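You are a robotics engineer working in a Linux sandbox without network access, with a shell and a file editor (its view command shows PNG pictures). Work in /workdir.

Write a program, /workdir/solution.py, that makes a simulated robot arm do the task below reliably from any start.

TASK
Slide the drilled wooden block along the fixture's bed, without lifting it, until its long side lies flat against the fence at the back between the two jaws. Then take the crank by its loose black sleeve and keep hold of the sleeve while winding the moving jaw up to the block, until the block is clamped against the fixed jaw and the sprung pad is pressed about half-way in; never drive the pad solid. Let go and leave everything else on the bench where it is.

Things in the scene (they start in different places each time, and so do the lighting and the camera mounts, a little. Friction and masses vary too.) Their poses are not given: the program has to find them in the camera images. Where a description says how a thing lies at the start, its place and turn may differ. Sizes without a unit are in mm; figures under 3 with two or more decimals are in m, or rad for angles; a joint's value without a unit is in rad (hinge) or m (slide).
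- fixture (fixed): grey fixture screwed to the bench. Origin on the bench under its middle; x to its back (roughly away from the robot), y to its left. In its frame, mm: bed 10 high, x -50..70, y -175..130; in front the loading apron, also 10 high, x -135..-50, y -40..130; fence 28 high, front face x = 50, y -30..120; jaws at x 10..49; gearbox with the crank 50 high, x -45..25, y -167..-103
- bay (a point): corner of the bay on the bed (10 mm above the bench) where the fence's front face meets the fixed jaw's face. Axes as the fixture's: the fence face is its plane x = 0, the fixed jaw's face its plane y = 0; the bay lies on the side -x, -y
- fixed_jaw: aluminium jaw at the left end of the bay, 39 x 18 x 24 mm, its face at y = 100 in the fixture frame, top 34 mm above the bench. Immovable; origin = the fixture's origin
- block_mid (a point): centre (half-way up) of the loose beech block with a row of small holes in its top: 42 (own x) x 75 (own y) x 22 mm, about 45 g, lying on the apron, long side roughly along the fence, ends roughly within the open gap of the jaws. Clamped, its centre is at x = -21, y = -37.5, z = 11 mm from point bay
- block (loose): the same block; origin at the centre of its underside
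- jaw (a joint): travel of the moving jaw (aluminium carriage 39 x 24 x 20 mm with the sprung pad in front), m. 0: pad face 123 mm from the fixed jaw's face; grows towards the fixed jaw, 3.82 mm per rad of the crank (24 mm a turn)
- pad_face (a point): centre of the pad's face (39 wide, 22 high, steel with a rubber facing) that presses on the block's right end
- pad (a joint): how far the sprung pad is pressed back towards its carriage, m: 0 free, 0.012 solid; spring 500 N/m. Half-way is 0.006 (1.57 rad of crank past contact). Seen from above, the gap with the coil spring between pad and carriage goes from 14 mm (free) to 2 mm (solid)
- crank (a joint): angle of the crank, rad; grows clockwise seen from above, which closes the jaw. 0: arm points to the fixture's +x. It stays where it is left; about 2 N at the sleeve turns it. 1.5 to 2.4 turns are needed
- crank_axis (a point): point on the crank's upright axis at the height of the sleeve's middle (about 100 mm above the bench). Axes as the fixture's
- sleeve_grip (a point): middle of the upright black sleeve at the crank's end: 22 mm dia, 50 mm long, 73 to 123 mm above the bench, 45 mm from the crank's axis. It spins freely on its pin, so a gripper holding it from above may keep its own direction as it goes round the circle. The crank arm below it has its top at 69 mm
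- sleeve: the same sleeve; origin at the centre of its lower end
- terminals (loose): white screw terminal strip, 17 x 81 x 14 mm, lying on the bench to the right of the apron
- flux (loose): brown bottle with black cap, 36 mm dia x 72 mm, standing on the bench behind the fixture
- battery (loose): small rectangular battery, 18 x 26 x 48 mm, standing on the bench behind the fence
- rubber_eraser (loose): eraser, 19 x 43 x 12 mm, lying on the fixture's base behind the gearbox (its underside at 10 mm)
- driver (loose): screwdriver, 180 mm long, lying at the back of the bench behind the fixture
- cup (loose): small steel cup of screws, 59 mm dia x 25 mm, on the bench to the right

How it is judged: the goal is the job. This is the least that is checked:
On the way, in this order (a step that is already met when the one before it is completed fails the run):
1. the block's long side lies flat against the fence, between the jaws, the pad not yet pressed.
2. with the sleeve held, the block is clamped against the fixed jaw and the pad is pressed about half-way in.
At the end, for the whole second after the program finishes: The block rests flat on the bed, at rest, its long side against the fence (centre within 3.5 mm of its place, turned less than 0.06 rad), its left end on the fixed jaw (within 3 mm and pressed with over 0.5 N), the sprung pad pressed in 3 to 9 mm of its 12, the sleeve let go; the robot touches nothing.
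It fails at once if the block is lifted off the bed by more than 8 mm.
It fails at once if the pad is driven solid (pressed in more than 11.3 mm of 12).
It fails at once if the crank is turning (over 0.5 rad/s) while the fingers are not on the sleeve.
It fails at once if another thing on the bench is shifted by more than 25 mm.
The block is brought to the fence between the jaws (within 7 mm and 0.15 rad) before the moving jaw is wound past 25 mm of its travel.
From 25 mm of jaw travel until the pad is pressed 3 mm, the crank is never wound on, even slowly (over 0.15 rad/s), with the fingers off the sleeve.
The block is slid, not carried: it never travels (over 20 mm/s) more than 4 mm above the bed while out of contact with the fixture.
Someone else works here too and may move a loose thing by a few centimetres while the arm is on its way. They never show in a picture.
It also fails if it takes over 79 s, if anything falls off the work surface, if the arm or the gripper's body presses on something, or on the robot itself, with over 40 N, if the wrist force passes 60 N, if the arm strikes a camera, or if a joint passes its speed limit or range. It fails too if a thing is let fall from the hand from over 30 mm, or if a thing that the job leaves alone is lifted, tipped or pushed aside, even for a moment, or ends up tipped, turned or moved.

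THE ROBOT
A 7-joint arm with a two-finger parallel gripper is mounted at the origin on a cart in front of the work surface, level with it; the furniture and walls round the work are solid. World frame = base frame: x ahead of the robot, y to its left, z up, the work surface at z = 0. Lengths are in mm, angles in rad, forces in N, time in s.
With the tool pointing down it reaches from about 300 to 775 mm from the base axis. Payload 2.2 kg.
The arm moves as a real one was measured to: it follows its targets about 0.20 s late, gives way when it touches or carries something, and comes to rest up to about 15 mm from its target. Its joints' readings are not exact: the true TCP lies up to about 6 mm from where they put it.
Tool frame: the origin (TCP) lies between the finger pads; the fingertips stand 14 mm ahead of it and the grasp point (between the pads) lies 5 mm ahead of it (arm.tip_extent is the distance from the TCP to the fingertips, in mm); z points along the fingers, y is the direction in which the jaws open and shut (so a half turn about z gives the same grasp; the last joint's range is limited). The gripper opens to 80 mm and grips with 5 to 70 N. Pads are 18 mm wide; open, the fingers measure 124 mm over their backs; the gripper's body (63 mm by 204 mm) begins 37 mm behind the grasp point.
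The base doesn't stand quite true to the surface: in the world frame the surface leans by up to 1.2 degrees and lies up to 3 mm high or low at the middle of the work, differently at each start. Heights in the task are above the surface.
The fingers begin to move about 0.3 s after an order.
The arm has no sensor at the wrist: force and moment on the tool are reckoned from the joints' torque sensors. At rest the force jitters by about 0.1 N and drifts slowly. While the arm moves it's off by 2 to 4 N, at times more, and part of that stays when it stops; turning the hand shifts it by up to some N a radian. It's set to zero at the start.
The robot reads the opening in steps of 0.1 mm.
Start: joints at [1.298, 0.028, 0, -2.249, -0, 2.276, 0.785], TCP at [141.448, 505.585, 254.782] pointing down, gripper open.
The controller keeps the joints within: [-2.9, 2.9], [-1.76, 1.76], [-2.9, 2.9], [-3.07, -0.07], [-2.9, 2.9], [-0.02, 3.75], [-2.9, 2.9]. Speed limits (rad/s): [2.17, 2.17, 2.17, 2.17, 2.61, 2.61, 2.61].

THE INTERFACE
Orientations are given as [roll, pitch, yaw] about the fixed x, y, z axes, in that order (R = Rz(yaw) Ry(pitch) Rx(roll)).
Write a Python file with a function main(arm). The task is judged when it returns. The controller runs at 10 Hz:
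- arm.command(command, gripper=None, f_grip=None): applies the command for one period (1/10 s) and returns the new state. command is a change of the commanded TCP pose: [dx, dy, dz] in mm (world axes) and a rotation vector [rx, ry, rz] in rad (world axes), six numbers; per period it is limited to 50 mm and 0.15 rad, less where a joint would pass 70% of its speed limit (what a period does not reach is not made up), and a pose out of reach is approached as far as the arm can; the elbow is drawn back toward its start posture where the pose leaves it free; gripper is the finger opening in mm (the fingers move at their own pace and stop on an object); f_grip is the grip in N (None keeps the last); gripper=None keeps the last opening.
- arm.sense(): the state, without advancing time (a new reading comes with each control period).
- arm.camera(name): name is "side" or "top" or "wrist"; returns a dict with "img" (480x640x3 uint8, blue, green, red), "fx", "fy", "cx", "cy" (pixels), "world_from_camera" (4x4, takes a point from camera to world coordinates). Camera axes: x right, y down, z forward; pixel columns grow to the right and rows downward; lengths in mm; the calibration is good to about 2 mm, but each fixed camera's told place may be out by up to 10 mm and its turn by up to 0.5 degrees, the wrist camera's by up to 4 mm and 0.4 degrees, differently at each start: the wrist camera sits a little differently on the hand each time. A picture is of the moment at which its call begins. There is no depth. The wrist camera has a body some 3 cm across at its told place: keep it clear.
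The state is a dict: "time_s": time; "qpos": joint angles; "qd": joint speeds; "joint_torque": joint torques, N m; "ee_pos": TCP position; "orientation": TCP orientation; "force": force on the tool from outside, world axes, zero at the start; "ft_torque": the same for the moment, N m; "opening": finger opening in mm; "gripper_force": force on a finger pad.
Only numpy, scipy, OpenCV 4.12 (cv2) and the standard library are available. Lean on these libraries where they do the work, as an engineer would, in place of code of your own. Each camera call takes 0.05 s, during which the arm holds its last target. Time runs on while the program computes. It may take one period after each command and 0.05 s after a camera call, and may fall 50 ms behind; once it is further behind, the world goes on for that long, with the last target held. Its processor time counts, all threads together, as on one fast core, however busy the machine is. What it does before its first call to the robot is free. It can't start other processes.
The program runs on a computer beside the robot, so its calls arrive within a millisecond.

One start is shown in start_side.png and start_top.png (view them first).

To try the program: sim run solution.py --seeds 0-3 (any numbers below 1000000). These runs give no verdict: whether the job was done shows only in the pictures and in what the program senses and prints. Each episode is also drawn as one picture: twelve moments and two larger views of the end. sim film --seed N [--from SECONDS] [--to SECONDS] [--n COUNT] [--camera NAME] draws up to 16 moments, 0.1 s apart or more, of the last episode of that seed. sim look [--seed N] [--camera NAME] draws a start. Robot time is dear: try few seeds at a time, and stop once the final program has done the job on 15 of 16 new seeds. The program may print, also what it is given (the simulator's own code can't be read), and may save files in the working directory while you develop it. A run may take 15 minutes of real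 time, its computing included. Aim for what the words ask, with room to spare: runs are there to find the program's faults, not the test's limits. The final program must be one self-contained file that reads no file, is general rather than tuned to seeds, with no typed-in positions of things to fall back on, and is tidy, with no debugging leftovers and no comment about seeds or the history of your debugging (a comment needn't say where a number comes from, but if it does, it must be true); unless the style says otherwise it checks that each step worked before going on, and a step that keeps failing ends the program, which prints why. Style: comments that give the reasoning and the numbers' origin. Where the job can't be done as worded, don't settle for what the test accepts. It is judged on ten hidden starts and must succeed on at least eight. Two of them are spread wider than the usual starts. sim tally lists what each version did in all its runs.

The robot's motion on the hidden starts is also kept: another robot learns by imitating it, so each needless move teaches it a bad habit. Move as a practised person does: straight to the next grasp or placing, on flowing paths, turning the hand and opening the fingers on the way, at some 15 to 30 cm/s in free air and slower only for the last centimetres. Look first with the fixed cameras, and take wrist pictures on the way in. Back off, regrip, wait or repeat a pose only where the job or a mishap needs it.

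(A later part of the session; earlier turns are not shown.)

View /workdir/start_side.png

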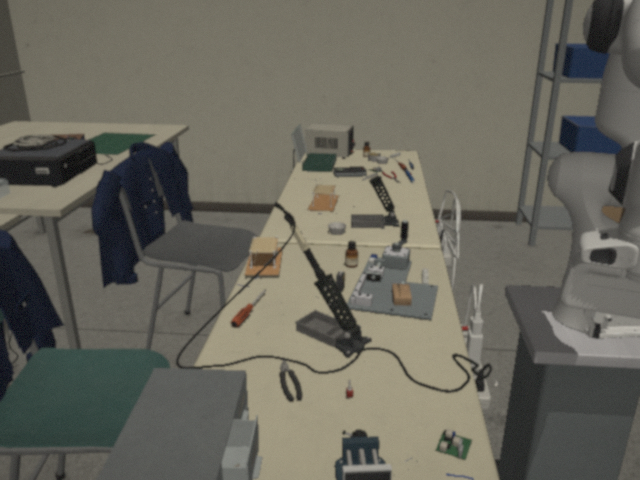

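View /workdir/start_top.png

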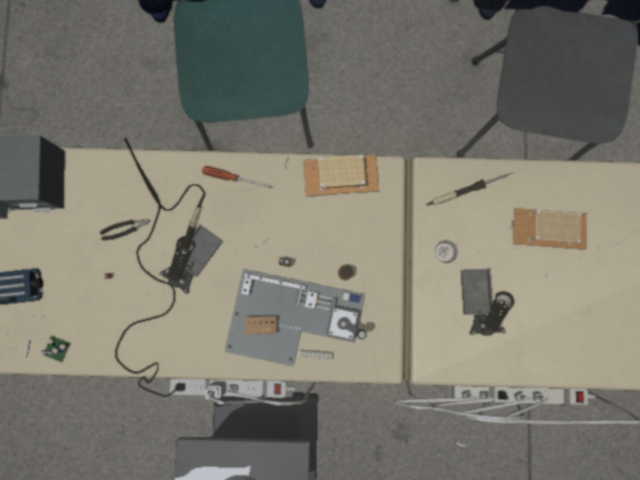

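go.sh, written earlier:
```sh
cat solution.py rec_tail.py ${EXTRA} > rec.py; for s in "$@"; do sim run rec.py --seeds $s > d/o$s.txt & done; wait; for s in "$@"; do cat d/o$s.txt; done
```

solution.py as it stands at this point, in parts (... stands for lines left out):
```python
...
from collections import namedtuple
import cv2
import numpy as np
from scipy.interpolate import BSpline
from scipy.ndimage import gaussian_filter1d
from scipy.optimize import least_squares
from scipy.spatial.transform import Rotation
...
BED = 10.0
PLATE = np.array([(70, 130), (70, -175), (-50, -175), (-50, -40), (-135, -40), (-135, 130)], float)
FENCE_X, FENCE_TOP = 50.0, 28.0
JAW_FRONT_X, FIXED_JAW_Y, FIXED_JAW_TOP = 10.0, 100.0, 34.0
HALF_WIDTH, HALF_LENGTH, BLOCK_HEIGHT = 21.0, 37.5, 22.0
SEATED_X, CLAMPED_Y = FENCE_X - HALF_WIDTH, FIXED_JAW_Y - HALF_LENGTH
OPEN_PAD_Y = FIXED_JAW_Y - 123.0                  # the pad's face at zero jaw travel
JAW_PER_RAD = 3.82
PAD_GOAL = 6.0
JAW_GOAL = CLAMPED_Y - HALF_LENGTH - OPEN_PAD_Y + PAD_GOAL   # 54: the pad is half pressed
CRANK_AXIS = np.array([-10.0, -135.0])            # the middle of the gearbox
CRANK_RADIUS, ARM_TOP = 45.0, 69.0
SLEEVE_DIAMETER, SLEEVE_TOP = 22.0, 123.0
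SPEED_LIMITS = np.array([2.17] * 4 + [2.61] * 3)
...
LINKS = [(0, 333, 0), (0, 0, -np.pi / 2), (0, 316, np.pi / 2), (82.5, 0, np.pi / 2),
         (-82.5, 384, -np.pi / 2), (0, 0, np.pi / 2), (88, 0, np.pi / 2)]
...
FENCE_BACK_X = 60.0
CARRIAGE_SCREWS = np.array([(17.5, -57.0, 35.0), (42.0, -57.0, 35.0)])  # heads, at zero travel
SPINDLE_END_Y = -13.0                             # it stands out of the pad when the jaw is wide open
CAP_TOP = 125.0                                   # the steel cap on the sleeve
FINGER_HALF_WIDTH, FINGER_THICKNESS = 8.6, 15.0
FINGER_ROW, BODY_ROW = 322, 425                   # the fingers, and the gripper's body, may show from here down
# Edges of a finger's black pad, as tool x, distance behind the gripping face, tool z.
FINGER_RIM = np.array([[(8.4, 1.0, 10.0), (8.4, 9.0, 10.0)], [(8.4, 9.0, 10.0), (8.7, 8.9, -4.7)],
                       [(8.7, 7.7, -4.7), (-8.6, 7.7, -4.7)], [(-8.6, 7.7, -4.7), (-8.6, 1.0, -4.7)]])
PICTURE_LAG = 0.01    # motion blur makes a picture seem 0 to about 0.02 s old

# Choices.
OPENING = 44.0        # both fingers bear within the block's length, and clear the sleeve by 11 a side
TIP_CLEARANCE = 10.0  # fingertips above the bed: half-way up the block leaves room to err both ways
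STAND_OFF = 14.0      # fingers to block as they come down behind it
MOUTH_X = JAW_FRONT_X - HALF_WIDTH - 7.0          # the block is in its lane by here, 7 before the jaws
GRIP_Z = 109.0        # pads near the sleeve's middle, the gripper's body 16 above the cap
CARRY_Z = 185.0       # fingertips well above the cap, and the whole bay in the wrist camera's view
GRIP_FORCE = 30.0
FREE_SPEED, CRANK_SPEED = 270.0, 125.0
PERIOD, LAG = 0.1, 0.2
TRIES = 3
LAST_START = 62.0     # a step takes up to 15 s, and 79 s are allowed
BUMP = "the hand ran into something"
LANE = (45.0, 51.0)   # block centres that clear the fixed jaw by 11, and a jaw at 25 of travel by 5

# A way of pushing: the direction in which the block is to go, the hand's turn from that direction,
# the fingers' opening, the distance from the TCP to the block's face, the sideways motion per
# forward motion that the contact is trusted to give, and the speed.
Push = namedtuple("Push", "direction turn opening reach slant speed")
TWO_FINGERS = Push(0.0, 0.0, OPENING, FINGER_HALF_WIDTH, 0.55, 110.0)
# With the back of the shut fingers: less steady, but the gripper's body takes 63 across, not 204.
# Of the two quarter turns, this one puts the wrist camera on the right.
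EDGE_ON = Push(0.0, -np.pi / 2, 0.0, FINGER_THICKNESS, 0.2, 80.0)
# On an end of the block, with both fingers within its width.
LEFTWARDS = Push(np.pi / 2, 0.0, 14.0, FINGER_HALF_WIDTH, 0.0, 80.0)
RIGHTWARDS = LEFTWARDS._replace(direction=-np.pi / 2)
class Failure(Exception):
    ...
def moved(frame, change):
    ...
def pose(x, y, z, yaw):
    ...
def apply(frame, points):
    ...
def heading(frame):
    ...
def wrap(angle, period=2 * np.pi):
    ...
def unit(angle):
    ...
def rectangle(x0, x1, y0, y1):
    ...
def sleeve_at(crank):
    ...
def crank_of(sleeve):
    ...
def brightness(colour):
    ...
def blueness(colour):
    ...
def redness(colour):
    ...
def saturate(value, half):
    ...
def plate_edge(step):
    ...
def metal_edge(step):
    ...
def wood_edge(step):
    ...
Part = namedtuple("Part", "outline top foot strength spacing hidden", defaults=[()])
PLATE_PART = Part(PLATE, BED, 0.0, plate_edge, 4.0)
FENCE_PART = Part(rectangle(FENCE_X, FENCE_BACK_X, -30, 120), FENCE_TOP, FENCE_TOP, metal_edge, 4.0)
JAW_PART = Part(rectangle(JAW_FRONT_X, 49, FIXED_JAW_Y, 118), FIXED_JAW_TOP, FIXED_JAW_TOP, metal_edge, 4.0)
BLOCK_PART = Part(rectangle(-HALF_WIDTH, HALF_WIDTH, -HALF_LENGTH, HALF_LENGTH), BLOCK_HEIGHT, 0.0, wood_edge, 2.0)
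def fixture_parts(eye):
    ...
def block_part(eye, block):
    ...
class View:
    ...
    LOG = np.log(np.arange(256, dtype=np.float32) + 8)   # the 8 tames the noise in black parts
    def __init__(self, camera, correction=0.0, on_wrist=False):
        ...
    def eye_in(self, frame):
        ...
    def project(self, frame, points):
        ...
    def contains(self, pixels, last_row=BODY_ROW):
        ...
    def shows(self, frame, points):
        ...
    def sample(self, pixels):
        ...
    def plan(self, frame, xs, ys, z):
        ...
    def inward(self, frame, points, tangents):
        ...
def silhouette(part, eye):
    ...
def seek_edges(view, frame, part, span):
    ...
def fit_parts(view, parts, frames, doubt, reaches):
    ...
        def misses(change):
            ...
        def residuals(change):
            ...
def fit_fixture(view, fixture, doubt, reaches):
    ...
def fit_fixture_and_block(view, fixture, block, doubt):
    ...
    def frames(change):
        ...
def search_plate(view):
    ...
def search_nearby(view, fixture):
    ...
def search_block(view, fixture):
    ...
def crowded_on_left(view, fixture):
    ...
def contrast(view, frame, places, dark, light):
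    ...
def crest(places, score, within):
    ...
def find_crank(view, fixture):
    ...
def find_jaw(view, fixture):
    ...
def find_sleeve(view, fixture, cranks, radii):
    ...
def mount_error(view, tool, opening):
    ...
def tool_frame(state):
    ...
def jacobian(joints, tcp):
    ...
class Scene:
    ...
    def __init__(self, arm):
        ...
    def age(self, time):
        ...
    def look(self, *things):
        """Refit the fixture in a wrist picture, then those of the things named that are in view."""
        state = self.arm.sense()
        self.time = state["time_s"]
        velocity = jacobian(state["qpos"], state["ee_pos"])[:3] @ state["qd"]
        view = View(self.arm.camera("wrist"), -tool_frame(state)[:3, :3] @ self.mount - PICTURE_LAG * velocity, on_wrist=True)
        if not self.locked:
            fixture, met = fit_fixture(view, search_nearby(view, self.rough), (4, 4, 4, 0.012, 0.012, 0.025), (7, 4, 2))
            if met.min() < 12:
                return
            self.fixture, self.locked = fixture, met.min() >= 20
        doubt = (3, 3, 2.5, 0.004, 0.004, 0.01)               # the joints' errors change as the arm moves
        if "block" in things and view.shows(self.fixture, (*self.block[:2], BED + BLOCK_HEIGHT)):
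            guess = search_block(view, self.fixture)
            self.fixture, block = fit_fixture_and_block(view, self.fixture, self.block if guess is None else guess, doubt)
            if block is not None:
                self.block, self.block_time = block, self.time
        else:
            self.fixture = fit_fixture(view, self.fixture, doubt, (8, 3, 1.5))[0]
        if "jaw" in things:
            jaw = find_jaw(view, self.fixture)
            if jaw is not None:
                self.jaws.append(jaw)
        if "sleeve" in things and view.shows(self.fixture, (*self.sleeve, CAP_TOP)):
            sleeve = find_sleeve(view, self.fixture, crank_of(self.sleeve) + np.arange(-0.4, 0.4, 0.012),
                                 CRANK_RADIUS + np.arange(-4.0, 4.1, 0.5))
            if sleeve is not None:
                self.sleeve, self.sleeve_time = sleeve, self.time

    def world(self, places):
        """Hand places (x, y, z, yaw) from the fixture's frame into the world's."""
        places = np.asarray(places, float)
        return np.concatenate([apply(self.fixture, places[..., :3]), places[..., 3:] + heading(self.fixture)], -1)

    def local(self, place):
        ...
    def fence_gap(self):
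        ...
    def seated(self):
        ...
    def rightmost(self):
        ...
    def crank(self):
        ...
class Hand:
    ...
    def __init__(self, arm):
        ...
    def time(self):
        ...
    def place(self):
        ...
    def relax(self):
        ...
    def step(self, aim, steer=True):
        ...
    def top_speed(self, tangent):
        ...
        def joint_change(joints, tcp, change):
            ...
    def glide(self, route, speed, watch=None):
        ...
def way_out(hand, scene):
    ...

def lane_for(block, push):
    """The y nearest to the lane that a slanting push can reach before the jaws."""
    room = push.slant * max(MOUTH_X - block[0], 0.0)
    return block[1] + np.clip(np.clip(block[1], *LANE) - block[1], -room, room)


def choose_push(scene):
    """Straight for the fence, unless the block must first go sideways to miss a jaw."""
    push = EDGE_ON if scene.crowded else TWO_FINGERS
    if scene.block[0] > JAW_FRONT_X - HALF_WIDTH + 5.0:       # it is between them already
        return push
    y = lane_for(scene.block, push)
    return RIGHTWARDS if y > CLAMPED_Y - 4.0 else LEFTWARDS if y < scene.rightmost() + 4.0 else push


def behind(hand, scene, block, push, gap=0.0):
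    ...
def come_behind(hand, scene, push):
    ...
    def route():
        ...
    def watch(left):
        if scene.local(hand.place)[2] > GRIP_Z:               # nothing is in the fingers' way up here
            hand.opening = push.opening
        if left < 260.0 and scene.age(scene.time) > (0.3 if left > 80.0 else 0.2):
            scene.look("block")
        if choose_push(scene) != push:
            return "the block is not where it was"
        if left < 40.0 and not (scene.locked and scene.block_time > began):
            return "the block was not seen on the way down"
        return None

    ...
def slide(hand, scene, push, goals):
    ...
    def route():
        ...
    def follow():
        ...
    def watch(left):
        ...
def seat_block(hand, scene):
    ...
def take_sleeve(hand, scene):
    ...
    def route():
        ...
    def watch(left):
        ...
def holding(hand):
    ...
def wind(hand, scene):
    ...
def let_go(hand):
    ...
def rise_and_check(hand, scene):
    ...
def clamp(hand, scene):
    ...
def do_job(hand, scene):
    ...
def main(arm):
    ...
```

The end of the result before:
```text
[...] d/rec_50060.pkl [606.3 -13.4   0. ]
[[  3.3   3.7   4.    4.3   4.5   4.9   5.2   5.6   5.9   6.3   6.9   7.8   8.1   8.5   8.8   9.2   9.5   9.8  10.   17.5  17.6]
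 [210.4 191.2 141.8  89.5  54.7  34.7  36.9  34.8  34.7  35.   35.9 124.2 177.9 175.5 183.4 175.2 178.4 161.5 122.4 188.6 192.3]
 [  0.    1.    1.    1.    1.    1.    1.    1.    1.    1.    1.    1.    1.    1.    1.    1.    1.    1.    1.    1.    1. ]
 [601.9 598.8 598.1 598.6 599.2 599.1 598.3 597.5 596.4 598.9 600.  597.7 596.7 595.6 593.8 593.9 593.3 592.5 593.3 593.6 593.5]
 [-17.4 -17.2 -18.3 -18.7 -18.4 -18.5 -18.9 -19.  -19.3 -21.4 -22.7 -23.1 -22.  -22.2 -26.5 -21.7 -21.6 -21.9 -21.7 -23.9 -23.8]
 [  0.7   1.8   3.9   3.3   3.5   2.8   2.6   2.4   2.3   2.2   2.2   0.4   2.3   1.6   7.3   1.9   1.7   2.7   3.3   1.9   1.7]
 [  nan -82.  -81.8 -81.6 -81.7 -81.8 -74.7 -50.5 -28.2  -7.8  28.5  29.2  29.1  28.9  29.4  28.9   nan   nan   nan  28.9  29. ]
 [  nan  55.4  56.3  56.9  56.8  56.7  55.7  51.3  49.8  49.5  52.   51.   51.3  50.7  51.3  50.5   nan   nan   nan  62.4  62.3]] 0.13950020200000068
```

```bash
cd /workdir; python3 - <<'E'
s=open('solution.py').read()
s=s.replace('''        doubt = (3, 3, 2.5, 0.004, 0.004, 0.01)               # the joints' errors change as the arm moves
''','''        # The joints' errors change by a few mm as the arm moves.  The fixture alone often shows too
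        # little to tell height from a sideways shift, so then the height is held.
''').replace("self.fixture, block = fit_fixture_and_block(view, self.fixture, self.block if guess is None else guess, doubt)","self.fixture, block = fit_fixture_and_block(view, self.fixture, self.block if guess is None else guess,\n                                                        (3, 3, 2.5, 0.004, 0.004, 0.01))").replace("self.fixture, doubt, (8, 3, 1.5))","self.fixture, (3, 3, 0.5, 0.004, 0.004, 0.01), (8, 3, 1.5))")
open('solution.py','w').write(s)
E
cat > shove.py <<'E'
_job=do_job
def do_job(hand,scene):
    k=int(abs(scene.block[2])*1000)
    y,stale=CASE
    if y is not None:
        p=LEFTWARDS if y>scene.block[1] else RIGHTWARDS
        global choose_push
        keep=choose_push;choose_push=lambda s:p
        print(come_behind(hand,scene,p),slide(hand,scene,p,[(scene.block[0],y)]));choose_push=keep
        out=way_out(hand,scene);hand.glide(lambda:scene.world(out+[(-150,100,220,0.3)]),FREE_SPEED)
        print('SHOVED',scene.block)
    scene.block=scene.block+stale
    _job(hand,scene)
E
i=0; for c in "1 (82,(0,-30,0))" "0 (94,(0,-38,0))" "2 (4,(0,0,0))" "3 (None,(28,-25,0.3))"; do set -- $c; (cat solution.py rec_tail.py shove.py; echo "CASE=$2") > rec$1.py; sim run rec$1.py --seeds $1 > d/o$1.txt & done; wait; cat d/o{1,0,2,3}.txt | cut -c1-175
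```

```text
seed 1: ran (21.88 s, 0.08 s of it while the program computed)
  peaks (forces smoothed over 0.04 s; joint_speed as a share of its limit): {'wrist_N': 11.74, 'joint_speed': 0.47}
  printed:
    top [550.62 -63.84  -0.09] 0.2237003930271287 [-74.38  44.32  -0.05] [ -47.35 -160.1 ] crowded False
    look 2.48 [-93.51 190.64 211.47   1.43] F [ 0.  3. -1.] fx [550.6 -63.8  -0.1] 0 B None J [] S None
    look 2.83 [-91.23 116.68 195.9    1.45] F [ 1.  3. -0.] fx [558.2 -75.1   1.5] 1 B [-74.58  44.59  -0.06] J [] S None
    look 3.18 [-87.63  33.85 156.72   1.49] F [1. 2. 1.] fx [556.  -74.6   2.9] 1 B [-74.44  44.47  -0.05] J [] S None
    look 3.43 [-84.    -1.05 107.81   1.51] F [1. 2. 1.] fx [555.9 -76.    3.5] 1 B [-74.35  44.81  -0.06] J [] S None
    look 3.68 [-82.55  -9.39  61.9    1.52] F [ 2.  3. -1.] fx [556.4 -75.9   3.4] 1 B [-74.41  44.18  -0.06] J [] S None
    look 4.03 [-81.3  -12.97  35.02   1.52] F [ 1.  2. -1.] fx [556.4 -75.9   2.1] 1 B [-74.13  43.81  -0.06] J [] S None
    look 4.38 [-72.91   5.6   32.17   1.54] F [ 0.  3. -1.] fx [556.9 -75.8   2.2] 1 B [-72.52  51.17  -0.03] J [] S None
    look 4.83 [-72.75  33.09  27.76   1.57] F [ 1.  2. -0.] fx [557.9 -75.5   1.9] 1 B [-73.12  79.35   0.  ] J [] S None
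    None None
    SHOVED [-73.12  79.35   0.  ]
    look 7.48 [-148.92   97.26  220.83    0.32] F [-3.  0.  0.] fx [557.1 -74.9   0.9] 1 B [-73.32  82.22   0.01] J [] S None
    look 7.83 [-150.39   94.37  217.13    0.22] F [-2.  0.  2.] fx [556.6 -74.6   1.4] 1 B [-73.41  82.16   0.01] J [] S None
    look 8.18 [-135.13   86.72  173.28    0.05] F [-1.  0.  2.] fx [556.6 -74.9   3.2] 1 B [-73.33  82.47   0.01] J [] S None
    look 8.43 [-128.58   84.06  114.07    0.01] F [-2.  1. -1.] fx [557.5 -74.8   3.1] 1 B [-73.21  82.51   0.01] J [] S None
    look 8.68 [-127.35   83.96   69.06    0.01] F [-3.  0.  0.] fx [557.8 -74.7   2.3] 1 B [-72.97  82.49   0.01] J [] S None
    look 9.03 [-123.36   82.85   38.45    0.01] F [-3.  1. -0.] fx [557.8 -75.2   1.5] 1 B [-73.17  82.58   0.01] J [] S None
    look 9.38 [-93.47  74.54  37.99   0.01] F [-4.  1. -0.] fx [557.9 -75.8   1.1] 1 B [-65.51  80.04   0.02] J [] S None
    look 9.73 [-57.81  58.02  37.37   0.  ] F [-3.  1.  1.] fx [557.2 -76.5   1.2] 1 B [-29.66  64.36   0.  ] J [] S None
    look 10.38 [-2.37 47.15 33.   -0.  ] F [-2. -0.  0.] fx [558.2 -78.8   1.8] 1 B [26.82 53.06  0.  ] J [] S None
    look 10.53 [-0.64 47.68 31.45 -0.  ] F [-2.  0.  1.] fx [558.5 -78.7   1.9] 1 B [28.85 53.33  0.  ] J [] S None
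    look 11.48 [-15.64  31.55 152.05  -0.  ] F [-1.  1.  1.] fx [556.7 -78.7  -1.3] 1 B [29.1  53.73  0.  ] J [9.2] S None
    look 11.83 [-40.21 -47.28 187.84  -0.  ] F [-3. -1.  1.] fx [553.8 -75.7   0.8] 1 B [29.05 53.87  0.  ] J [9.2 9.1] S [ -46.32 -165.25]
    look 12.18 [ -47.87 -135.82  181.51   -0.  ] F [-2. -0.  0.] fx [550.9 -77.    1.7] 1 B None J [9.2 9.1 9.4] S [ -46.51 -164.29]
    look 12.43 [ -50.5  -161.17  155.07   -0.  ] F [-3. -1.  3.] fx [551.2 -79.2   1.9] 1 B None J [ 9.1  9.4 10.3] S [ -47.31 -163.61]
    grip 13.68 [ 0.14  0.18  1.1  -0.  ] 21.45 jaw by crank 9.501966557772874 mount [-1.6 -2.6 -0.4]
    wound 18.68 1.5178809901238615 None
    look 20.38 [ -11.54 -110.14  190.94    0.01] F [-2.  1. -1.] fx [552.4 -80.1   1.7] 1 B [29.17 62.3   0.  ] J [53.6] S None
    look 20.53 [ -12.24 -109.78  193.66    0.  ] F [-2. -0. -1.] fx [552.1 -80.    1.6] 1 B [29.14 62.3   0.  ] J [53.6 53.6] S None
    gap to the fence -0.0 mm, to the fixed jaw 0.2 mm, pad in 5.8 mm
    done: the block is clamped
    REC 50497
seed 1 drawn, picture: /workdir/pics/film_24_1.png
1 run
seed 0: ran (28.07 s, 0.17 s of it while the program computed)
  peaks (forces smoothed over 0.04 s; joint_speed as a share of its limit): {'wrist_N': 12.78, 'joint_speed': 0.45}
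  printed:
    top [560.9  -60.12   0.04] -0.19805451207168392 [-58.02  54.14   0.14] [  26.88 -160.78] crowded False
    look 2.48 [-168.53  164.85  208.6     1.63] F [-2.  1. -1.] fx [558.5 -62.3   3.8] 1 B None J [] S None
    look 2.83 [-114.     90.87  196.47    1.68] F [-2.  0.  0.] fx [554.8 -61.    4.5] 1 B [-57.85  54.62   0.13] J [] S None
    look 3.17 [-73.49  23.77 154.82   1.7 ] F [-1. -1. -0.] fx [553.4 -61.3   6.8] 1 B [-57.83  54.94   0.14] J [] S None
    look 3.42 [-60.86   3.13 104.4    1.7 ] F [-2. -0. -0.] fx [553.8 -62.4   7.1] 1 B [-57.7   55.15   0.14] J [] S None
    look 3.67 [-56.65  -2.25  61.71   1.71] F [-2.  1. -1.] fx [554.4 -62.5   6.8] 1 B [-57.57  55.1    0.13] J [] S None
    look 4.03 [-53.69  -4.21  35.12   1.71] F [-2.  0. -1.] fx [554.7 -62.6   5.9] 1 B [-57.42  54.99   0.13] J [] S None
    look 4.38 [-53.86  15.5   33.69   1.68] F [-2. -0. -2.] fx [555.5 -62.7   5.8] 1 B [-57.35  60.89   0.11] J [] S None
    look 5.03 [-58.17  48.73  32.49   1.58] F [-2.  0. -1.] fx [555.9 -62.8   5.8] 1 B [-57.02  95.     0.01] J [] S None
    None None
    SHOVED [-57.02  95.     0.01]
    look 7.78 [-149.71   98.25  221.97    0.3 ] F [ 4. -2. -1.] fx [556.5 -61.    3.9] 1 B [-57.05  95.12   0.  ] J [] S None
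    7.8 s: the block is not where it was
    look 9.22 [-111.97  122.85  198.03   -0.79] F [-0. -8.  0.] fx [557.7 -62.6   5.1] 1 B [-57.67  95.09   0.01] J [] S None
    look 9.57 [-94.94 132.25 191.46  -1.14] F [-1. -8. -1.] fx [558.4 -63.6   6.1] 1 B [-58.06  95.23   0.01] J [] S None
    look 9.93 [-72.73 150.8  165.89  -1.46] F [-1. -9.  3.] fx [559.1 -64.7   8.2] 1 B [-58.03  95.3    0.01] J [] S None
    look 10.18 [-65.24 153.5  109.15  -1.55] F [-0. -8. -0.] fx [559.8 -64.    8.7] 1 B [-58.    95.38   0.01] J [] S None
    look 10.43 [-61.49 152.62  64.37  -1.57] F [-1. -8. -0.] fx [559.7 -63.7   7.8] 1 B [-57.71  95.33   0.01] J [] S None
    look 10.78 [-59.55 153.94  36.02  -1.57] F [-2. -7.  0.] fx [560.3 -63.4   6.7] 1 B [-58.02  95.31   0.01] J [] S None
    look 11.12 [-43.75 143.55  33.99  -1.59] F [-2. -7. -1.] fx [550.1 -68.4   5.9] 1 B [-48.69  97.89  -0.03] J [] S None
    look 11.78 [-48.75  96.54  27.88  -1.58] F [-1. -7. -1.] fx [550.  -68.4   5.3] 1 B [-51.02  50.11  -0.01] J [] S None
    look 13.43 [-72.66  84.27 179.2   -0.88] F [-1. -6. -1.] fx [557.4 -62.8   4.7] 1 B [-58.68  42.76  -0.  ] J [] S None
    look 13.78 [-84.21  69.15 179.22  -0.54] F [ 3. -6. -0.] fx [557.  -62.1   5.1] 1 B [-58.7   42.72   0.  ] J [] S None
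    look 14.12 [-98.64  52.92 152.2   -0.21] F [ 2. -4.  0.] fx [556.2 -61.5   5.6] 1 B [-58.54  42.82   0.  ] J [] S None
    look 14.38 [-105.03   45.34  110.45   -0.07] F [ 2. -5.  0.] fx [555.8 -61.3   5.9] 1 B [-58.42  42.89  -0.  ] J [] S None
    look 14.62 [-109.42   42.81   67.03   -0.02] F [ 3. -5. -1.] fx [556.2 -61.2   5.7] 1 B [-58.32  42.75  -0.  ] J [] S None
    look 14.97 [-108.62   42.77   37.79   -0.01] F [ 2. -4. -2.] fx [556.1 -61.    4.4] 1 B [-58.6  42.5  -0. ] J [] S None
    look 15.32 [-76.41  45.92  39.15  -0.  ] F [ 2. -5. -0.] fx [555.9 -61.9   4.2] 1 B [-48.17  43.2    0.  ] J [] S None
    look 15.68 [-38.19  48.39  37.08   0.  ] F [ 4. -4. -1.] fx [555.4 -63.2   4.9] 1 B [-10.06  45.55   0.01] J [] S None
    look 16.02 [-5.33 50.15 34.44  0.  ] F [ 3. -3. -0.] fx [555.5 -64.2   5.5] 1 B [23.73 47.44  0.01] J [] S None
    look 16.18 [-0.88 49.69 32.63  0.  ] F [ 2. -3. -1.] fx [556.  -64.5   5.6] 1 B [28.55 47.04  0.01] J [] S None
    look 17.12 [-13.5   45.94 153.16   0.  ] F [ 3. -2.  1.] fx [555.  -63.7   2.4] 1 B [28.99 47.43  0.  ] J [1.1] S None
    look 17.48 [ -5.64 -39.83 184.89  -0.01] F [ 1. -6. -2.] fx [552.7 -60.8   5.2] 1 B [29.   47.38  0.  ] J [1.1 1.6] S None
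    look 17.82 [  14.25 -126.76  182.45   -0.  ] F [ 2. -3.  0.] fx [549.4 -61.5   5.8] 1 B [29.06 47.51  0.01] J [1.1 1.6 1.6] S [  28.33 -160.02]
    look 18.07 [  23.26 -158.1   164.14   -0.  ] F [ 4. -4.  1.] fx [548.5 -63.7   5.7] 1 B None J [1.6 1.6 2.7] S [  27.72 -159.41]
    look 18.32 [  22.05 -157.5   125.77   -0.  ] F [ 3. -6. -1.] fx [548.8 -64.4   5.7] 1 B None J [1.6 2.7 2.8] S [  27.5  -159.43]
    grip 19.27 [ 0.42  0.99  1.29 -0.  ] 21.45 jaw by crank 2.206004253136937 mount [-2.2  1.4 -0.6]
    wound 24.88 1.485881021862777 None
    look 26.57 [  -8.27 -111.19  189.74    0.01] F [ 2. -5. -1.] fx [550.4 -63.4   5.6] 1 B [29.14 62.21  0.  ] J [53.2] S None
    look 26.73 [  -7.79 -111.31  191.83    0.01] F [ 2. -5. -1.] fx [550.2 -63.3   5.4] 1 B [29.27 62.19  0.  ] J [53.2 53.3] S None
    gap to the fence -0.2 mm, to the fixed jaw 0.3 mm, pad in 5.6 mm
    done: the block is clamped
    REC 48762
seed 0 drawn, picture: /workdir/pics/film_26_0.png
1 run
seed 2: ran (14.77 s, 0.12 s of it while the program computed)
  peaks (forces smoothed over 0.04 s; joint_speed as a share of its limit): {'wrist_N': 1.58, 'joint_speed': 0.46}
  printed:
    top [ 547.73 -126.6     0.04] -0.16027490668997896 [-65.49  50.86  -0.27] [ -49.02 -157.42] crowded False
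    look 3.52 [-164.94  242.25  208.59   -1.3 ] F [-1. -1.  0.] fx [ 547.7 -126.6    0. ] 0 B None J [] S None
    look 3.87 [-109.56  190.65  194.69   -1.55] F [-2.  1.  1.] fx [ 541.  -129.4    1.6] 1 B None J [] S None
    look 4.22 [-73.54 136.33 151.18  -1.75] F [-2.  1.  1.] fx [ 541.  -129.5    2. ] 1 B [-65.25  51.31  -0.27] J [] S None
    look 4.47 [-61.93 114.67 103.98  -1.83] F [0. 1. 1.] fx [ 541.5 -129.4    2.1] 1 B [-65.18  50.92  -0.27] J [] S None
    look 4.72 [-56.81 108.71  63.11  -1.84] F [-0.  0.  1.] fx [ 541.9 -128.9    2. ] 1 B [-64.66  50.39  -0.27] J [] S None
    look 5.07 [-53.44 106.44  34.75  -1.84] F [-1.  1. -0.] fx [ 541.7 -128.8    1.1] 1 B [-64.08  50.58  -0.27] J [] S None
    look 5.42 [-51.42  90.56  32.98  -1.8 ] F [-2.  1.  1.] fx [ 541.5 -128.8    1. ] 1 B [-63.3   46.13  -0.25] J [] S None
    look 5.77 [-54.86  70.66  29.26  -1.7 ] F [-2. -0.  2.] fx [ 541.2 -128.8    0.8] 1 B [-61.86  25.57  -0.14] J [] S None
    look 6.22 [-60.23  51.58  29.84  -1.59] F [-1.  0.  0.] fx [ 540.6 -129.3    0.4] 1 B [-62.31   5.71  -0.02] J [] S None
    None None
    SHOVED [-62.31   5.71  -0.02]
    look 9.27 [-150.39  100.28  221.43    0.29] F [ 0. -2. -1.] fx [ 540.5 -130.1   -0.7] 1 B [-62.91   3.01  -0.01] J [] S None
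    9.3 s: the block is not where it was
    look 10.42 [-117.26   32.61  200.66    0.93] F [-0. -1. -0.] fx [ 539.5 -129.3    0.1] 1 B [-63.15   3.24  -0.01] J [] S None
    look 10.77 [-100.13    2.69  193.75    1.22] F [ 1. -1. -0.] fx [ 538.8 -129.4    0.2] 1 B [-63.12   3.42  -0.01] J [] S None
    look 11.12 [-78.8  -35.26 179.2    1.47] F [ 0. -1.  2.] fx [ 537.8 -129.9    1. ] 1 B [-62.98   4.44  -0.01] J [] S None
    11.1 s: the block is not where it was
    look 12.27 [-75.89 -28.66 124.33   0.78] F [ 0. -2. -1.] fx [ 538.3 -131.1    0.4] 1 B [-62.83   4.1   -0.01] J [] S None
    look 12.62 [-85.71 -18.38 132.58   0.42] F [-1. -2. -1.] fx [ 538.1 -130.6   -0.5] 1 B [-62.83   3.78  -0.01] J [] S None
    12.6 s: the block is not where it was
    gave up: the block is not where it was
    REC 46674
seed 2 drawn, picture: /workdir/pics/film_25_2.png
1 run
seed 3: ran (17.01 s, 0.11 s of it while the program computed)
  peaks (forces smoothed over 0.04 s; joint_speed as a share of its limit): {'wrist_N': 11.41, 'joint_speed': 0.33}
  printed:
    top [568.47 -90.94  -0.02] 0.06428809093002197 [-81.85  44.77  -0.2 ] [ -50.29 -155.04] crowded False
    look 2.61 [-140.97  203.19  214.53    0.27] F [ 0. -0. -1.] fx [571.5 -81.4  -2.4] 1 B None J [] S None
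    look 2.96 [-123.09  118.9   199.62    0.19] F [ 1. -1. -2.] fx [569.1 -80.2  -3.9] 1 B [-82.39  44.97  -0.2 ] J [] S None
    look 3.31 [-115.8    63.15  154.02    0.02] F [-0. -3. -0.] fx [568.9 -80.9  -1.9] 1 B [-82.1   44.84  -0.2 ] J [] S None
    look 3.56 [-123.4    58.97  100.5    -0.13] F [-0. -1. -1.] fx [569.6 -80.6  -1.5] 1 B [-82.02  44.82  -0.21] J [] S None
    look 3.81 [-131.93   55.36   59.75   -0.2 ] F [-1. -1. -2.] fx [570.  -80.1  -1.8] 1 B [-82.03  44.68  -0.21] J [] S None
    look 4.16 [-126.53   52.29   36.46   -0.2 ] F [-1. -1. -1.] fx [569.7 -80.2  -2.7] 1 B [-81.99  44.35  -0.21] J [] S None
    look 4.51 [-98.71  52.49  36.4   -0.17] F [-2. -2. -0.] fx [569.6 -81.   -2.7] 1 B [-71.23  45.09  -0.17] J [] S None
    look 4.86 [-66.85  49.41  35.07  -0.07] F [-1. -1. -0.] fx [569.5 -82.5  -2.1] 1 B [-38.73  44.62  -0.07] J [] S None
    look 5.21 [-32.37  50.71  34.63  -0.01] F [-1. -1. -3.] fx [569.3 -83.9  -1.4] 1 B [-4.16 47.62 -0.  ] J [] S None
    look 5.46 [-8.21 50.32 33.91  0.01] F [ 1. -2. -1.] fx [569.4 -84.6  -0.9] 1 B [20.66 47.84  0.01] J [] S None
    look 5.61 [-0.89 49.24 32.36  0.01] F [-1. -1.  1.] fx [569.9 -84.8  -0.7] 1 B [28.48 47.06  0.02] J [] S None
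    look 5.76 [-0.97 49.22 31.87  0.01] F [-1. -1.  1.] fx [570.2 -84.8  -0.8] 1 B [28.59 46.99  0.01] J [] S None
    look 6.71 [-14.59  42.45 151.98   0.02] F [0. 1. 0.] fx [568.7 -84.2  -4.3] 1 B [28.85 47.4   0.01] J [8.9] S None
    look 7.06 [-35.19 -41.15 185.38  -0.01] F [ 0. -2. -1.] fx [566.8 -81.4  -1.7] 1 B [28.74 47.43  0.01] J [8.9 9.4] S [ -48.21 -155.68]
    look 7.41 [ -50.66 -128.71  181.93   -0.  ] F [-1. -2. -1.] fx [563.6 -81.   -2. ] 1 B None J [8.9 9.4 9.1] S [ -50.5  -159.13]
    look 7.66 [ -53.27 -154.8   159.59   -0.  ] F [ 1. -3. -0.] fx [563.4 -84.1  -1.7] 1 B None J [ 9.4  9.1 11.1] S [ -51.2  -158.03]
    grip 8.91 [ 1.    0.37  0.46 -0.01] 21.45 jaw by crank 10.053590340509794 mount [ 0.2  0.2 -1.2]
    wound 13.81 1.4746797067573953 None
    look 15.51 [  -8.66 -109.02  189.91    0.  ] F [ 1. -2. -2.] fx [564.2 -85.6  -1.4] 1 B [29.09 62.52  0.  ] J [53.7] S None
    look 15.66 [  -8.89 -109.    192.5     0.  ] F [ 1. -2. -1.] fx [564.  -85.5  -1.3] 1 B [29.12 62.36  0.  ] J [53.7 53.6] S None
    gap to the fence -0.1 mm, to the fixed jaw 0.1 mm, pad in 5.8 mm
    done: the block is clamped
    REC 45846
seed 3 drawn, picture: /workdir/pics/film_27_3.png
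1 run
```

```bash
cd /workdir; python3 - <<'E'
s=open('solution.py').read()
def rep(a,b):
    global s
    assert s.count(a)>=1,a
    s=s.replace(a,b)
def between(a,b,new):
    global s
    i=s.index(a);j=s.index(b,i);s=s[:i]+new+s[j:]
rep('''def choose_push(scene):
    """Straight for the fence, unless the block must first go sideways to miss a jaw."""''','''def choose_push(scene, margin=6.0):
    """Straight for the fence, unless the block must first go sideways to miss a jaw by `margin`."""''')
rep("CLAMPED_Y - 4.0 else LEFTWARDS if y < scene.rightmost() + 4.0","CLAMPED_Y - margin else LEFTWARDS if y < scene.rightmost() + margin")
rep("        if choose_push(scene) != push:\n","        if push not in (choose_push(scene, 3.0), choose_push(scene, 9.0)):   # no dithering in a close case\n")
rep("OPENING, FINGER_HALF_WIDTH, 0.55,","OPENING, FINGER_HALF_WIDTH, 0.5,")
rep("TIP_CLEARANCE = 10.0  # fingertips above the bed: half-way up the block leaves room to err both ways","TIP_CLEARANCE = 9.5   # fingertips above the bed: the arm strays 5 up or down, and the block is 22 high")
between("        # The joints' errors change by a few mm","        if \"jaw\" in things",'''        if "block" in things and view.shows(self.fixture, (*self.block[:2], BED + BLOCK_HEIGHT)):
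            self.track_block(view)
        else:   # the fixture alone often shows too little to tell height from a shift, so the height is held
            self.fixture = fit_fixture(view, self.fixture, (3, 3, 0.5, 0.004, 0.004, 0.01), (8, 3, 1.5))[0]
''')
rep('''    def world(self, places):''','''    def track_block(self, view):
        guess = search_block(view, self.fixture)
        guess = self.block if guess is None else guess
        doubt = np.array([3, 3, 2.5, 0.004, 0.004, 0.01])     # the joints' errors change as the arm moves
        fixture, block = fit_fixture_and_block(view, self.fixture, guess, doubt)
        # From close by, the fixture shows by a few edges only: a jump means a wrong one was taken.
        if view.eye_in(fixture)[2] < 130.0 and np.linalg.norm(fixture[:3, 3] - self.fixture[:3, 3]) > 5.5:
            fixture, block = fit_fixture_and_block(view, self.fixture, guess, doubt / 1000)
        self.fixture = fixture
        if block is not None:
            self.block, self.block_time = block, self.time

    def world(self, places):''')
open('solution.py','w').write(s)
E
sed -i 's/choose_push=lambda s:p/choose_push=lambda s,m=0:p/' shove.py
i=0; for c in "2 (4,(0,0,0))" "4 (-12,(0,0,0))"; do set -- $c; (cat solution.py rec_tail.py shove.py; echo "CASE=$2") > rec$1.py; sim run rec$1.py --seeds $1 > d/o$1.txt & done; bash go.sh 55 32 >/dev/null; wait; cat d/o{2,4}.txt | cut -c1-150 | awk '/SHOVED/{f=1} /^seed/{f=0;print} /peaks/{print} f'; cat d/o55.txt d/o32.txt | cut -c1-170
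```

```text
seed 2: ran (28.27 s, 0.12 s of it while the program computed)
  peaks (forces smoothed over 0.04 s; joint_speed as a share of its limit): {'wrist_N': 11.69, 'joint_speed': 0.45}
    SHOVED [-62.3    5.76  -0.02]
    look 10.27 [-118.1    34.18  203.58    1.  ] F [ 0. -1. -2.] fx [ 539.6 -129.2    0.2] 1 B [-63.21   3.24  -0.01] J [] S None
    look 10.62 [-99.25   0.43 196.34   1.28] F [-0. -1. -1.] fx [ 538.8 -129.2    0.2] 1 B [-63.08   3.42  -0.01] J [] S None
    look 10.97 [-77.4  -40.27 171.12   1.5 ] F [ 1. -2.  1.] fx [ 537.9 -129.9    1.4] 1 B [-62.97   4.4   -0.01] J [] S None
    look 11.22 [-72.01 -53.56 115.02   1.55] F [ 0. -1.  1.] fx [ 538.1 -130.     1.5] 1 B [-62.76   4.34  -0.02] J [] S None
    look 11.47 [-69.32 -54.46  67.44   1.57] F [-1. -1.  0.] fx [ 538.1 -129.9    1.2] 1 B [-62.36   3.83  -0.01] J [] S None
    look 11.82 [-66.78 -55.72  36.52   1.57] F [ 1. -2.  0.] fx [ 537.9 -130.4    0.6] 1 B [-62.09   3.97  -0.01] J [] S None
    look 12.17 [-62.71 -36.4   33.27   1.59] F [ 1. -1. -1.] fx [ 538.4 -130.5    0.6] 1 B [-62.5    8.9    0.02] J [] S None
    look 12.62 [-61.6   -0.41  30.59   1.58] F [ 1. -1. -0.] fx [ 539.7 -130.7    0.8] 1 B [-60.52  45.43   0.01] J [] S None
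    look 14.27 [-75.86   3.78 179.86   0.92] F [ 0. -1. -1.] fx [ 538.6 -131.8    0.6] 1 B [-61.27  47.59   0.01] J [] S None
    look 14.62 [-87.42  18.96 180.48   0.59] F [ 0. -0.  1.] fx [ 538.8 -131.7    0.7] 1 B [-61.21  47.53   0.01] J [] S None
    look 14.97 [-103.27   34.68  159.3     0.25] F [-0. -0.  1.] fx [ 539.1 -131.     0.9] 1 B [-61.3   47.46   0.01] J [] S None
    look 15.22 [-109.49   41.33  119.45    0.09] F [-2. -1.  1.] fx [ 539.4 -130.1    1.3] 1 B [-61.19  47.51   0.01] J [] S None
    look 15.47 [-114.7    42.8    73.      0.03] F [-1. -1.  2.] fx [ 540.  -129.2    1.2] 1 B [-61.16  47.39   0.01] J [] S None
    look 15.82 [-112.28   44.21   38.13    0.01] F [-3.  0. -1.] fx [ 540.1 -128.7    0.4] 1 B [-61.36  47.19   0.01] J [] S None
    look 16.17 [-79.82  45.49  37.82   0.01] F [-2. -1.  1.] fx [ 540.  -129.4    0.1] 1 B [-51.99  47.09   0.01] J [] S None
    look 16.52 [-41.59  46.06  37.13   0.01] F [-1. -1. -0.] fx [ 539.6 -130.4    0.6] 1 B [-13.83  47.66   0.  ] J [] S None
    look 16.97 [-3.03 47.25 33.01  0.  ] F [-1. -2. -0.] fx [ 539.9 -131.7    1.5] 1 B [25.99 48.68  0.  ] J [] S None
    look 17.12 [-0.4  47.27 31.55  0.  ] F [-4. -2.  2.] fx [ 540.2 -131.8    1.4] 1 B [28.83 48.69  0.  ] J [] S None
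    look 18.07 [-14.52  40.99 150.56  -0.01] F [-0.  0.  2.] fx [ 539.1 -132.1   -0.6] 1 B [29.27 48.96  0.  ] J [9.4] S None
    look 18.42 [-30.3  -46.02 186.46  -0.01] F [-2. -1. -0.] fx [ 537.4 -129.6   -0.4] 1 B [29.02 49.99  0.  ] J [9.4 9.1] S [ -51.64 -156.13]
    look 18.77 [ -52.16 -133.06  181.76   -0.01] F [-1. -1. -0.] fx [ 535.2 -128.3   -0.9] 1 B None J [9.4 9.1 8.8] S [ -51.79 -156.56]
    look 19.02 [ -56.52 -155.27  159.51   -0.  ] F [-2. -1.  0.] fx [ 534.3 -130.5   -0.7] 1 B None J [ 9.1  8.8 10.5] S [ -51.86 -154.98]
    grip 20.27 [1.36 0.57 0.36 0.  ] 21.45 jaw by crank 10.299464230775607 mount [-3.   0.4  0.6]
    wound 25.07 1.429040406028745 None
    look 26.77 [  -5.63 -108.86  189.09    0.  ] F [-2. -4. -1.] fx [ 535.1 -132.     0.1] 1 B [29.13 62.25 -0.  ] J [52.5] S None
    look 26.92 [  -5.51 -108.66  191.18    0.  ] F [-2. -4.  0.] fx [ 534.9 -132.3    0.3] 1 B [29.27 62.27 -0.  ] J [52.5 52.6] S None
    gap to the fence -0.3 mm, to the fixed jaw 0.2 mm, pad in 4.8 mm
    done: the block is clamped
    REC 46674
seed 2 drawn, picture: /workdir/pics/film_29_2.png
seed 4: ran (31.47 s, 0.12 s of it while the program computed)
  peaks (forces smoothed over 0.04 s; joint_speed as a share of its limit): {'wrist_N': 14.35, 'joint_speed': 0.48}
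    SHOVED [-60.79 -11.25  -0.01]
    look 10.17 [-119.01   26.26  204.26    0.98] F [1. 2. 1.] fx [573.9 -80.9   3.6] 1 B [-61.98 -13.22  -0.01] J [] S None
    look 10.52 [-99.96  -9.33 196.51   1.26] F [0. 2. 1.] fx [573.  -80.9   3.5] 1 B [-61.96 -13.09  -0.01] J [] S None
    look 10.87 [-77.86 -55.55 173.57   1.49] F [1. 1. 2.] fx [571.7 -81.3   4.9] 1 B [-61.79 -12.28  -0.01] J [] S None
    look 11.12 [-72.04 -71.19 118.06   1.55] F [1. 1. 1.] fx [571.9 -81.6   5.7] 1 B [-61.66 -12.56  -0.02] J [] S None
    look 11.37 [-70.62 -71.4   69.4    1.56] F [1. 2. 1.] fx [572.4 -81.    5.3] 1 B [-61.64 -12.85  -0.02] J [] S None
    look 11.72 [-66.92 -72.76  37.42   1.57] F [ 2.  1. -1.] fx [572.1 -81.9   4.5] 1 B [-61.06 -12.49  -0.01] J [] S None
    look 12.07 [-63.53 -51.77  34.4    1.59] F [ 2.  0. -0.] fx [572.6 -83.6   4.1] 1 B [-62.23  -6.38   0.04] J [] S None
    look 12.82 [-64.28   0.52  32.86   1.58] F [2. 1. 1.] fx [574.3 -83.8   4.3] 1 B [-62.09  46.65   0.02] J [] S None
    look 15.87 [-99.54  20.43 179.53  -0.54] F [2. 3. 1.] fx [574.4 -81.9   3.9] 1 B [-62.58  45.83   0.02] J [] S None
    look 16.22 [-107.6    27.92  171.     -0.89] F [ 2.  4. -0.] fx [575.  -81.9   4.6] 1 B [-62.62  45.96   0.02] J [] S None
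    look 16.57 [-114.39   36.77  141.93   -1.25] F [4. 5. 1.] fx [575.8 -81.3   5.4] 1 B [-62.65  46.04   0.02] J [] S None
    look 16.82 [-116.87   41.45  105.85   -1.43] F [4. 3. 0.] fx [575.8 -81.3   5.3] 1 B [-62.39  46.45   0.02] J [] S None
    look 17.07 [-120.71   42.38   68.77   -1.52] F [4. 4. 1.] fx [576.1 -80.8   4.5] 1 B [-61.75  47.02   0.02] J [] S None
    look 17.42 [-118.96   42.07   37.97   -1.55] F [ 4.  3. -0.] fx [575.6 -80.6   3.6] 1 B [-61.47  47.2    0.02] J [] S None
    look 17.77 [-90.34  46.37  36.66  -1.56] F [5. 4. 0.] fx [574.9 -81.4   3.8] 1 B [-55.35  47.66   0.01] J [] S None
    look 18.12 [-63.05  48.76  35.66  -1.56] F [6. 3. 1.] fx [574.3 -82.1   3.8] 1 B [-27.83  49.97   0.01] J [] S None
    look 18.97 [-9.64 48.48 31.91 -1.58] F [4. 3. 1.] fx [577.1 -84.3   4. ] 1 B [27.15 49.35  0.  ] J [] S None
    look 19.12 [-9.71 48.48 31.34 -1.58] F [3. 3. 1.] fx [578.2 -84.6   3.8] 1 B [27.35 49.36 -0.  ] J [] S None
    look 19.27 [-9.62 48.46 31.38 -1.58] F [3. 3. 0.] fx [578.2 -84.6   3.9] 1 B [27.39 49.24 -0.  ] J [] S None
    look 19.42 [-9.63 48.45 31.36 -1.58] F [2. 3. 1.] fx [578.3 -84.6   3.9] 1 B [27.35 49.2  -0.  ] J [] S None
    look 19.57 [-9.54 48.41 31.34 -1.58] F [1. 3. 1.] fx [578.3 -84.5   4. ] 1 B [27.41 49.21 -0.  ] J [] S None
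    look 19.72 [-9.51 48.43 31.35 -1.58] F [1. 3. 1.] fx [578.3 -84.5   4. ] 1 B [27.39 49.18 -0.  ] J [] S None
    look 19.87 [-9.46 48.41 31.42 -1.58] F [-0.  3.  2.] fx [578.3 -84.5   4. ] 1 B [27.45 49.16 -0.  ] J [] S None
    look 20.82 [-23.47  46.03 149.14  -1.53] F [4. 4. 2.] fx [575.6 -83.9   2. ] 1 B [29.16 48.23 -0.  ] J [14.] S None
    look 21.17 [-32.43  12.03 176.4   -1.25] F [2. 4. 1.] fx [574.5 -82.8   4.2] 1 B [29.09 48.57  0.  ] J [14.  14.2] S None
    look 21.52 [-33.72 -17.2  177.51  -0.93] F [3. 5. 0.] fx [573.3 -82.7   3.9] 1 B [29.05 47.93  0.  ] J [14.  14.2 14.1] S [ -48.35 -110.74]
    look 21.87 [-37.22 -49.09 183.61  -0.62] F [3. 5. 1.] fx [572.3 -82.1   3.7] 1 B [29.06 47.96  0.  ] J [14.2 14.1 13.9] S [ -48.25 -110.74]
    look 22.22 [-43.32 -81.74 180.79  -0.31] F [3. 5. 0.] fx [571.1 -81.9   3.7] 1 B [29.08 48.14  0.  ] J [14.1 13.9 13.9] S [ -48.02 -110.56]
    look 22.47 [ -48.08 -102.21  178.59   -0.1 ] F [2. 4. 1.] fx [570.4 -81.7   3.7] 1 B [28.94 48.13  0.  ] J [13.9 13.9 13.7] S [ -48.08 -110.75]
    look 22.72 [ -52.33 -111.33  153.92   -0.01] F [2. 3. 1.] fx [570.1 -81.9   4.6] 1 B None J [13.9 13.7 13.6] S [ -48.22 -111.09]
    grip 23.77 [-0.74  0.41  0.69  0.  ] 21.45 jaw by crank 14.136620824246945 mount [0.6 0.  3.4]
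    wound 28.27 1.499219998216231 None
    look 29.97 [  -8.22 -108.49  189.76    0.01] F [ 1.  3. -1.] fx [569.6 -84.3   4.1] 1 B [29.23 62.42  0.  ] J [53.5] S None
    look 30.12 [  -7.83 -108.94  192.13    0.01] F [ 1.  3. -1.] fx [569.4 -84.1   3.9] 1 B [29.21 62.46  0.  ] J [53.5 53.4] S None
    gap to the fence -0.1 mm, to the fixed jaw 0.0 mm, pad in 5.5 mm
    done: the block is clamped
    REC 50124
seed 4 drawn, picture: /workdir/pics/film_28_4.png
seed 55: ran (19.03 s, 0.13 s of it while the program computed)
  peaks (forces smoothed over 0.04 s; joint_speed as a share of its limit): {'wrist_N': 13.71, 'joint_speed': 0.48}
  printed:
    top [505.68  -8.47  -0.07] -0.10310623614115036 [-68.75  51.29   0.27] [  -2.35 -179.35] crowded True
    look 2.93 [-183.65  207.97  207.88   -0.82] F [-3.  2. -1.] fx [517.9  -9.7  -0.1] 0 B None J [] S None
    look 3.28 [-152.01  134.71  194.93   -1.06] F [-2.  2.  0.] fx [517.2  -7.3   1. ] 1 B [-68.46  51.68   0.27] J [] S None
    look 3.63 [-130.52   67.35  157.63   -1.23] F [-1.  2.  2.] fx [516.1  -8.4   2.3] 1 B [-68.54  52.08   0.27] J [] S None
    look 3.88 [-125.99   47.85  108.68   -1.29] F [-2.  2.  0.] fx [516.   -8.5   1.9] 1 B [-68.1   52.56   0.27] J [] S None
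    look 4.13 [-124.85   39.2    67.04   -1.31] F [-2.  2. -0.] fx [515.8  -8.7   1.3] 1 B [-67.75  53.24   0.27] J [] S None
    look 4.48 [-119.44   38.38   35.87   -1.31] F [-2.  1.  0.] fx [515.7  -8.9   0.9] 1 B [-67.49  53.22   0.27] J [] S None
    look 4.83 [-96.81  43.11  35.32  -1.34] F [-2.  1.  0.] fx [515.1  -9.6   0.8] 1 B [-62.68  53.93   0.25] J [] S None
    look 5.18 [-78.43  48.36  34.04  -1.44] F [-4.  1.  1.] fx [515.4 -10.    1.3] 1 B [-43.3   56.14   0.17] J [] S None
    look 5.53 [-59.19  49.46  33.72  -1.54] F [-3.  1.  1.] fx [514.9 -10.5   1.1] 1 B [-23.1   55.27   0.14] J [] S None
    look 5.88 [-36.19  50.73  34.25  -1.57] F [-3.  2.  0.] fx [516.8 -11.5   1.3] 1 B [-0.7  53.97  0.04] J [] S None
    look 6.23 [-10.64  50.14  33.87  -1.58] F [-0.  1.  1.] fx [517.4 -12.4   1.2] 1 B [25.39 52.66  0.  ] J [] S None
    look 6.38 [-8.31 49.91 33.15 -1.57] F [-6.  1.  7.] fx [518.1 -12.5   0.8] 1 B [28.24 52.65  0.  ] J [] S None
    look 7.33 [-20.86  43.74 148.64  -1.52] F [-2.  2.  1.] fx [515.8 -12.2  -0.9] 1 B [29.23 51.84  0.  ] J [4.6] S None
    look 7.68 [-24.2    1.2  176.36  -1.27] F [-1.  3.  0.] fx [514.3 -11.    1.1] 1 B [28.97 51.63  0.  ] J [4.6 4.7] S None
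    look 8.03 [-22.04 -40.02 177.19  -0.98] F [-2.  1.  0.] fx [512.9 -10.9   0.8] 1 B [28.86 51.27  0.  ] J [4.6 4.7 4.4] S None
    look 8.38 [-16.49 -77.57 183.91  -0.7 ] F [-3.  2. -0.] fx [511.5 -11.6   1. ] 1 B [28.99 51.93  0.  ] J [4.7 4.4 5.1] S [   1.39 -180.07]
    look 8.73 [ -12.26 -118.96  186.26   -0.42] F [-1.  2.  1.] fx [510.  -11.9   1.3] 1 B [29.18 51.76 -0.  ] J [4.4 5.1 5.2] S [   1.21 -179.35]
    look 9.08 [  -4.52 -160.27  179.71   -0.14] F [-1.  1.  1.] fx [508.8 -12.3   1.3] 1 B None J [5.1 5.2 5.4] S [   0.88 -178.89]
    look 9.33 [  -4.13 -180.24  163.38   -0.01] F [-2. -0.  2.] fx [508.3 -13.2   1.5] 1 B None J [5.2 5.4 5.7] S [   0.36 -178.65]
    look 9.58 [  -3.7  -177.22  126.89    0.01] F [-1. -0.  1.] fx [508.8 -13.7   1.8] 1 B None J [5.2 5.4 5.7] S [   0.2  -178.83]
    grip 10.53 [1.57 0.58 0.1  0.01] 21.45 jaw by crank 5.1269850587212655 mount [ 2.4 -1.  -2.2]
    wound 15.83 1.4656643332647934 None
    look 17.53 [  -6.14 -110.7   190.5     0.01] F [-1.  1. -1.] fx [510.2 -14.1   0.9] 1 B [29.22 62.68 -0.  ] J [54.] S None
    look 17.68 [  -5.57 -111.2   192.19    0.01] F [-1.  1. -1.] fx [510.1 -14.    0.7] 1 B [29.22 62.63 -0.  ] J [54.  53.8] S None
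    gap to the fence -0.2 mm, to the fixed jaw -0.1 mm, pad in 5.8 mm
    done: the block is clamped
    REC 45823
seed 55 drawn, picture: /workdir/pics/film_31_55.png
1 run
seed 32: ran (17.77 s, 0.07 s of it while the program computed)
  peaks (forces smoothed over 0.04 s; joint_speed as a share of its limit): {'wrist_N': 12.31, 'joint_speed': 0.39}
  printed:
    top [ 513.95 -145.93    0.02] -0.056799121302225246 [-62.83  56.12   0.11] [  34.61 -140.92] crowded False
    look 2.57 [-134.99  273.41  206.55    0.28] F [-1.  1.  1.] fx [ 514.8 -169.9    0.1] 1 B None J [] S None
    look 2.92 [-118.8   178.66  195.51    0.19] F [-2.  1. -0.] fx [ 513.7 -169.5   -0.4] 1 B [-62.12  55.15   0.11] J [] S None
    look 3.27 [-112.59   87.4   158.65    0.13] F [-2. -1. -0.] fx [ 512.5 -165.    -1.9] 1 B [-62.35  56.57   0.11] J [] S None
    look 3.52 [-114.16   61.63  109.29    0.11] F [-1.  0.  1.] fx [ 513.1 -163.8   -0.9] 1 B [-62.68  56.53   0.1 ] J [] S None
    look 3.77 [-111.11   53.46   68.34    0.1 ] F [-1.  0.  1.] fx [ 513.4 -163.5   -0.5] 1 B [-62.65  56.38   0.1 ] J [] S None
    look 4.12 [-109.23   51.37   32.95    0.11] F [-3.  2. -1.] fx [ 513.4 -163.4    0.5] 1 B [-62.09  56.1    0.1 ] J [] S None
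    look 4.47 [-80.26  50.93  35.09   0.08] F [-3.  0.  0.] fx [ 513.3 -164.     0.7] 1 B [-52.46  55.45   0.07] J [] S None
    look 4.82 [-39.41  52.27  35.59   0.01] F [-3.  1. -0.] fx [ 508.3 -164.5    1.2] 1 B [-11.43  55.11   0.01] J [] S None
    look 5.27 [-6.1  49.43 32.31  0.  ] F [-1. -1. -1.] fx [ 513.6 -165.8    2. ] 1 B [23.09 52.42 -0.01] J [] S None
    look 5.42 [-3.07 48.8  30.86  0.  ] F [-2.  0. -1.] fx [ 513.5 -165.9    2. ] 1 B [26.41 51.99 -0.01] J [] S None
    look 5.57 [-2.07 48.88 30.43  0.  ] F [-2. -0. -0.] fx [ 513.5 -166.     2. ] 1 B [27.41 52.03 -0.01] J [] S None
    look 5.72 [-0.86 49.32 30.61  0.  ] F [-3. -1. -0.] fx [ 513.6 -166.     2. ] 1 B [28.62 52.43 -0.01] J [] S None
    look 6.67 [-12.7   37.62 148.25   0.01] F [-1.  1.  1.] fx [ 512.1 -166.1    0.9] 1 B [28.78 52.48  0.  ] J [-1.1] S None
    look 7.02 [ -6.68 -27.96 194.12  -0.01] F [-3.  2.  0.] fx [ 510.3 -169.    -1.1] 1 B None J [-1.1  1.2] S None
    look 7.37 [  20.96 -121.05  186.04   -0.  ] F [-2. -0.  1.] fx [ 507.9 -166.8   -1.3] 1 B [28.55 58.89  0.  ] J [-1.1  1.2  0.8] S [  32.75 -143.75]
    look 7.62 [  29.99 -141.34  151.82   -0.  ] F [-2. -0. -1.] fx [ 507.1 -167.9   -1.3] 1 B None J [1.2 0.8 3.1] S [  32.45 -143.86]
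    grip 8.77 [ 0.63  1.09  0.71 -0.01] 21.45 jaw by crank 0.7858376107314428 mount [ 0.2 -0.4 -1.4]
    wound 14.57 1.497406931173726 None
    look 16.27 [ -10.58 -111.71  187.11    0.01] F [-1.  1. -0.] fx [ 508.4 -166.6    2. ] 1 B [29.13 62.73  0.  ] J [54.] S None
    look 16.42 [ -11.06 -111.61  189.48    0.  ] F [-1.  1. -0.] fx [ 508.4 -166.6    2.1] 1 B [29.1  62.62 -0.  ] J [54. 54.] S None
    gap to the fence -0.0 mm, to the fixed jaw -0.1 mm, pad in 5.9 mm
    done: the block is clamped
    REC 46548
seed 32 drawn, picture: /workdir/pics/film_30_32.png
1 run
```

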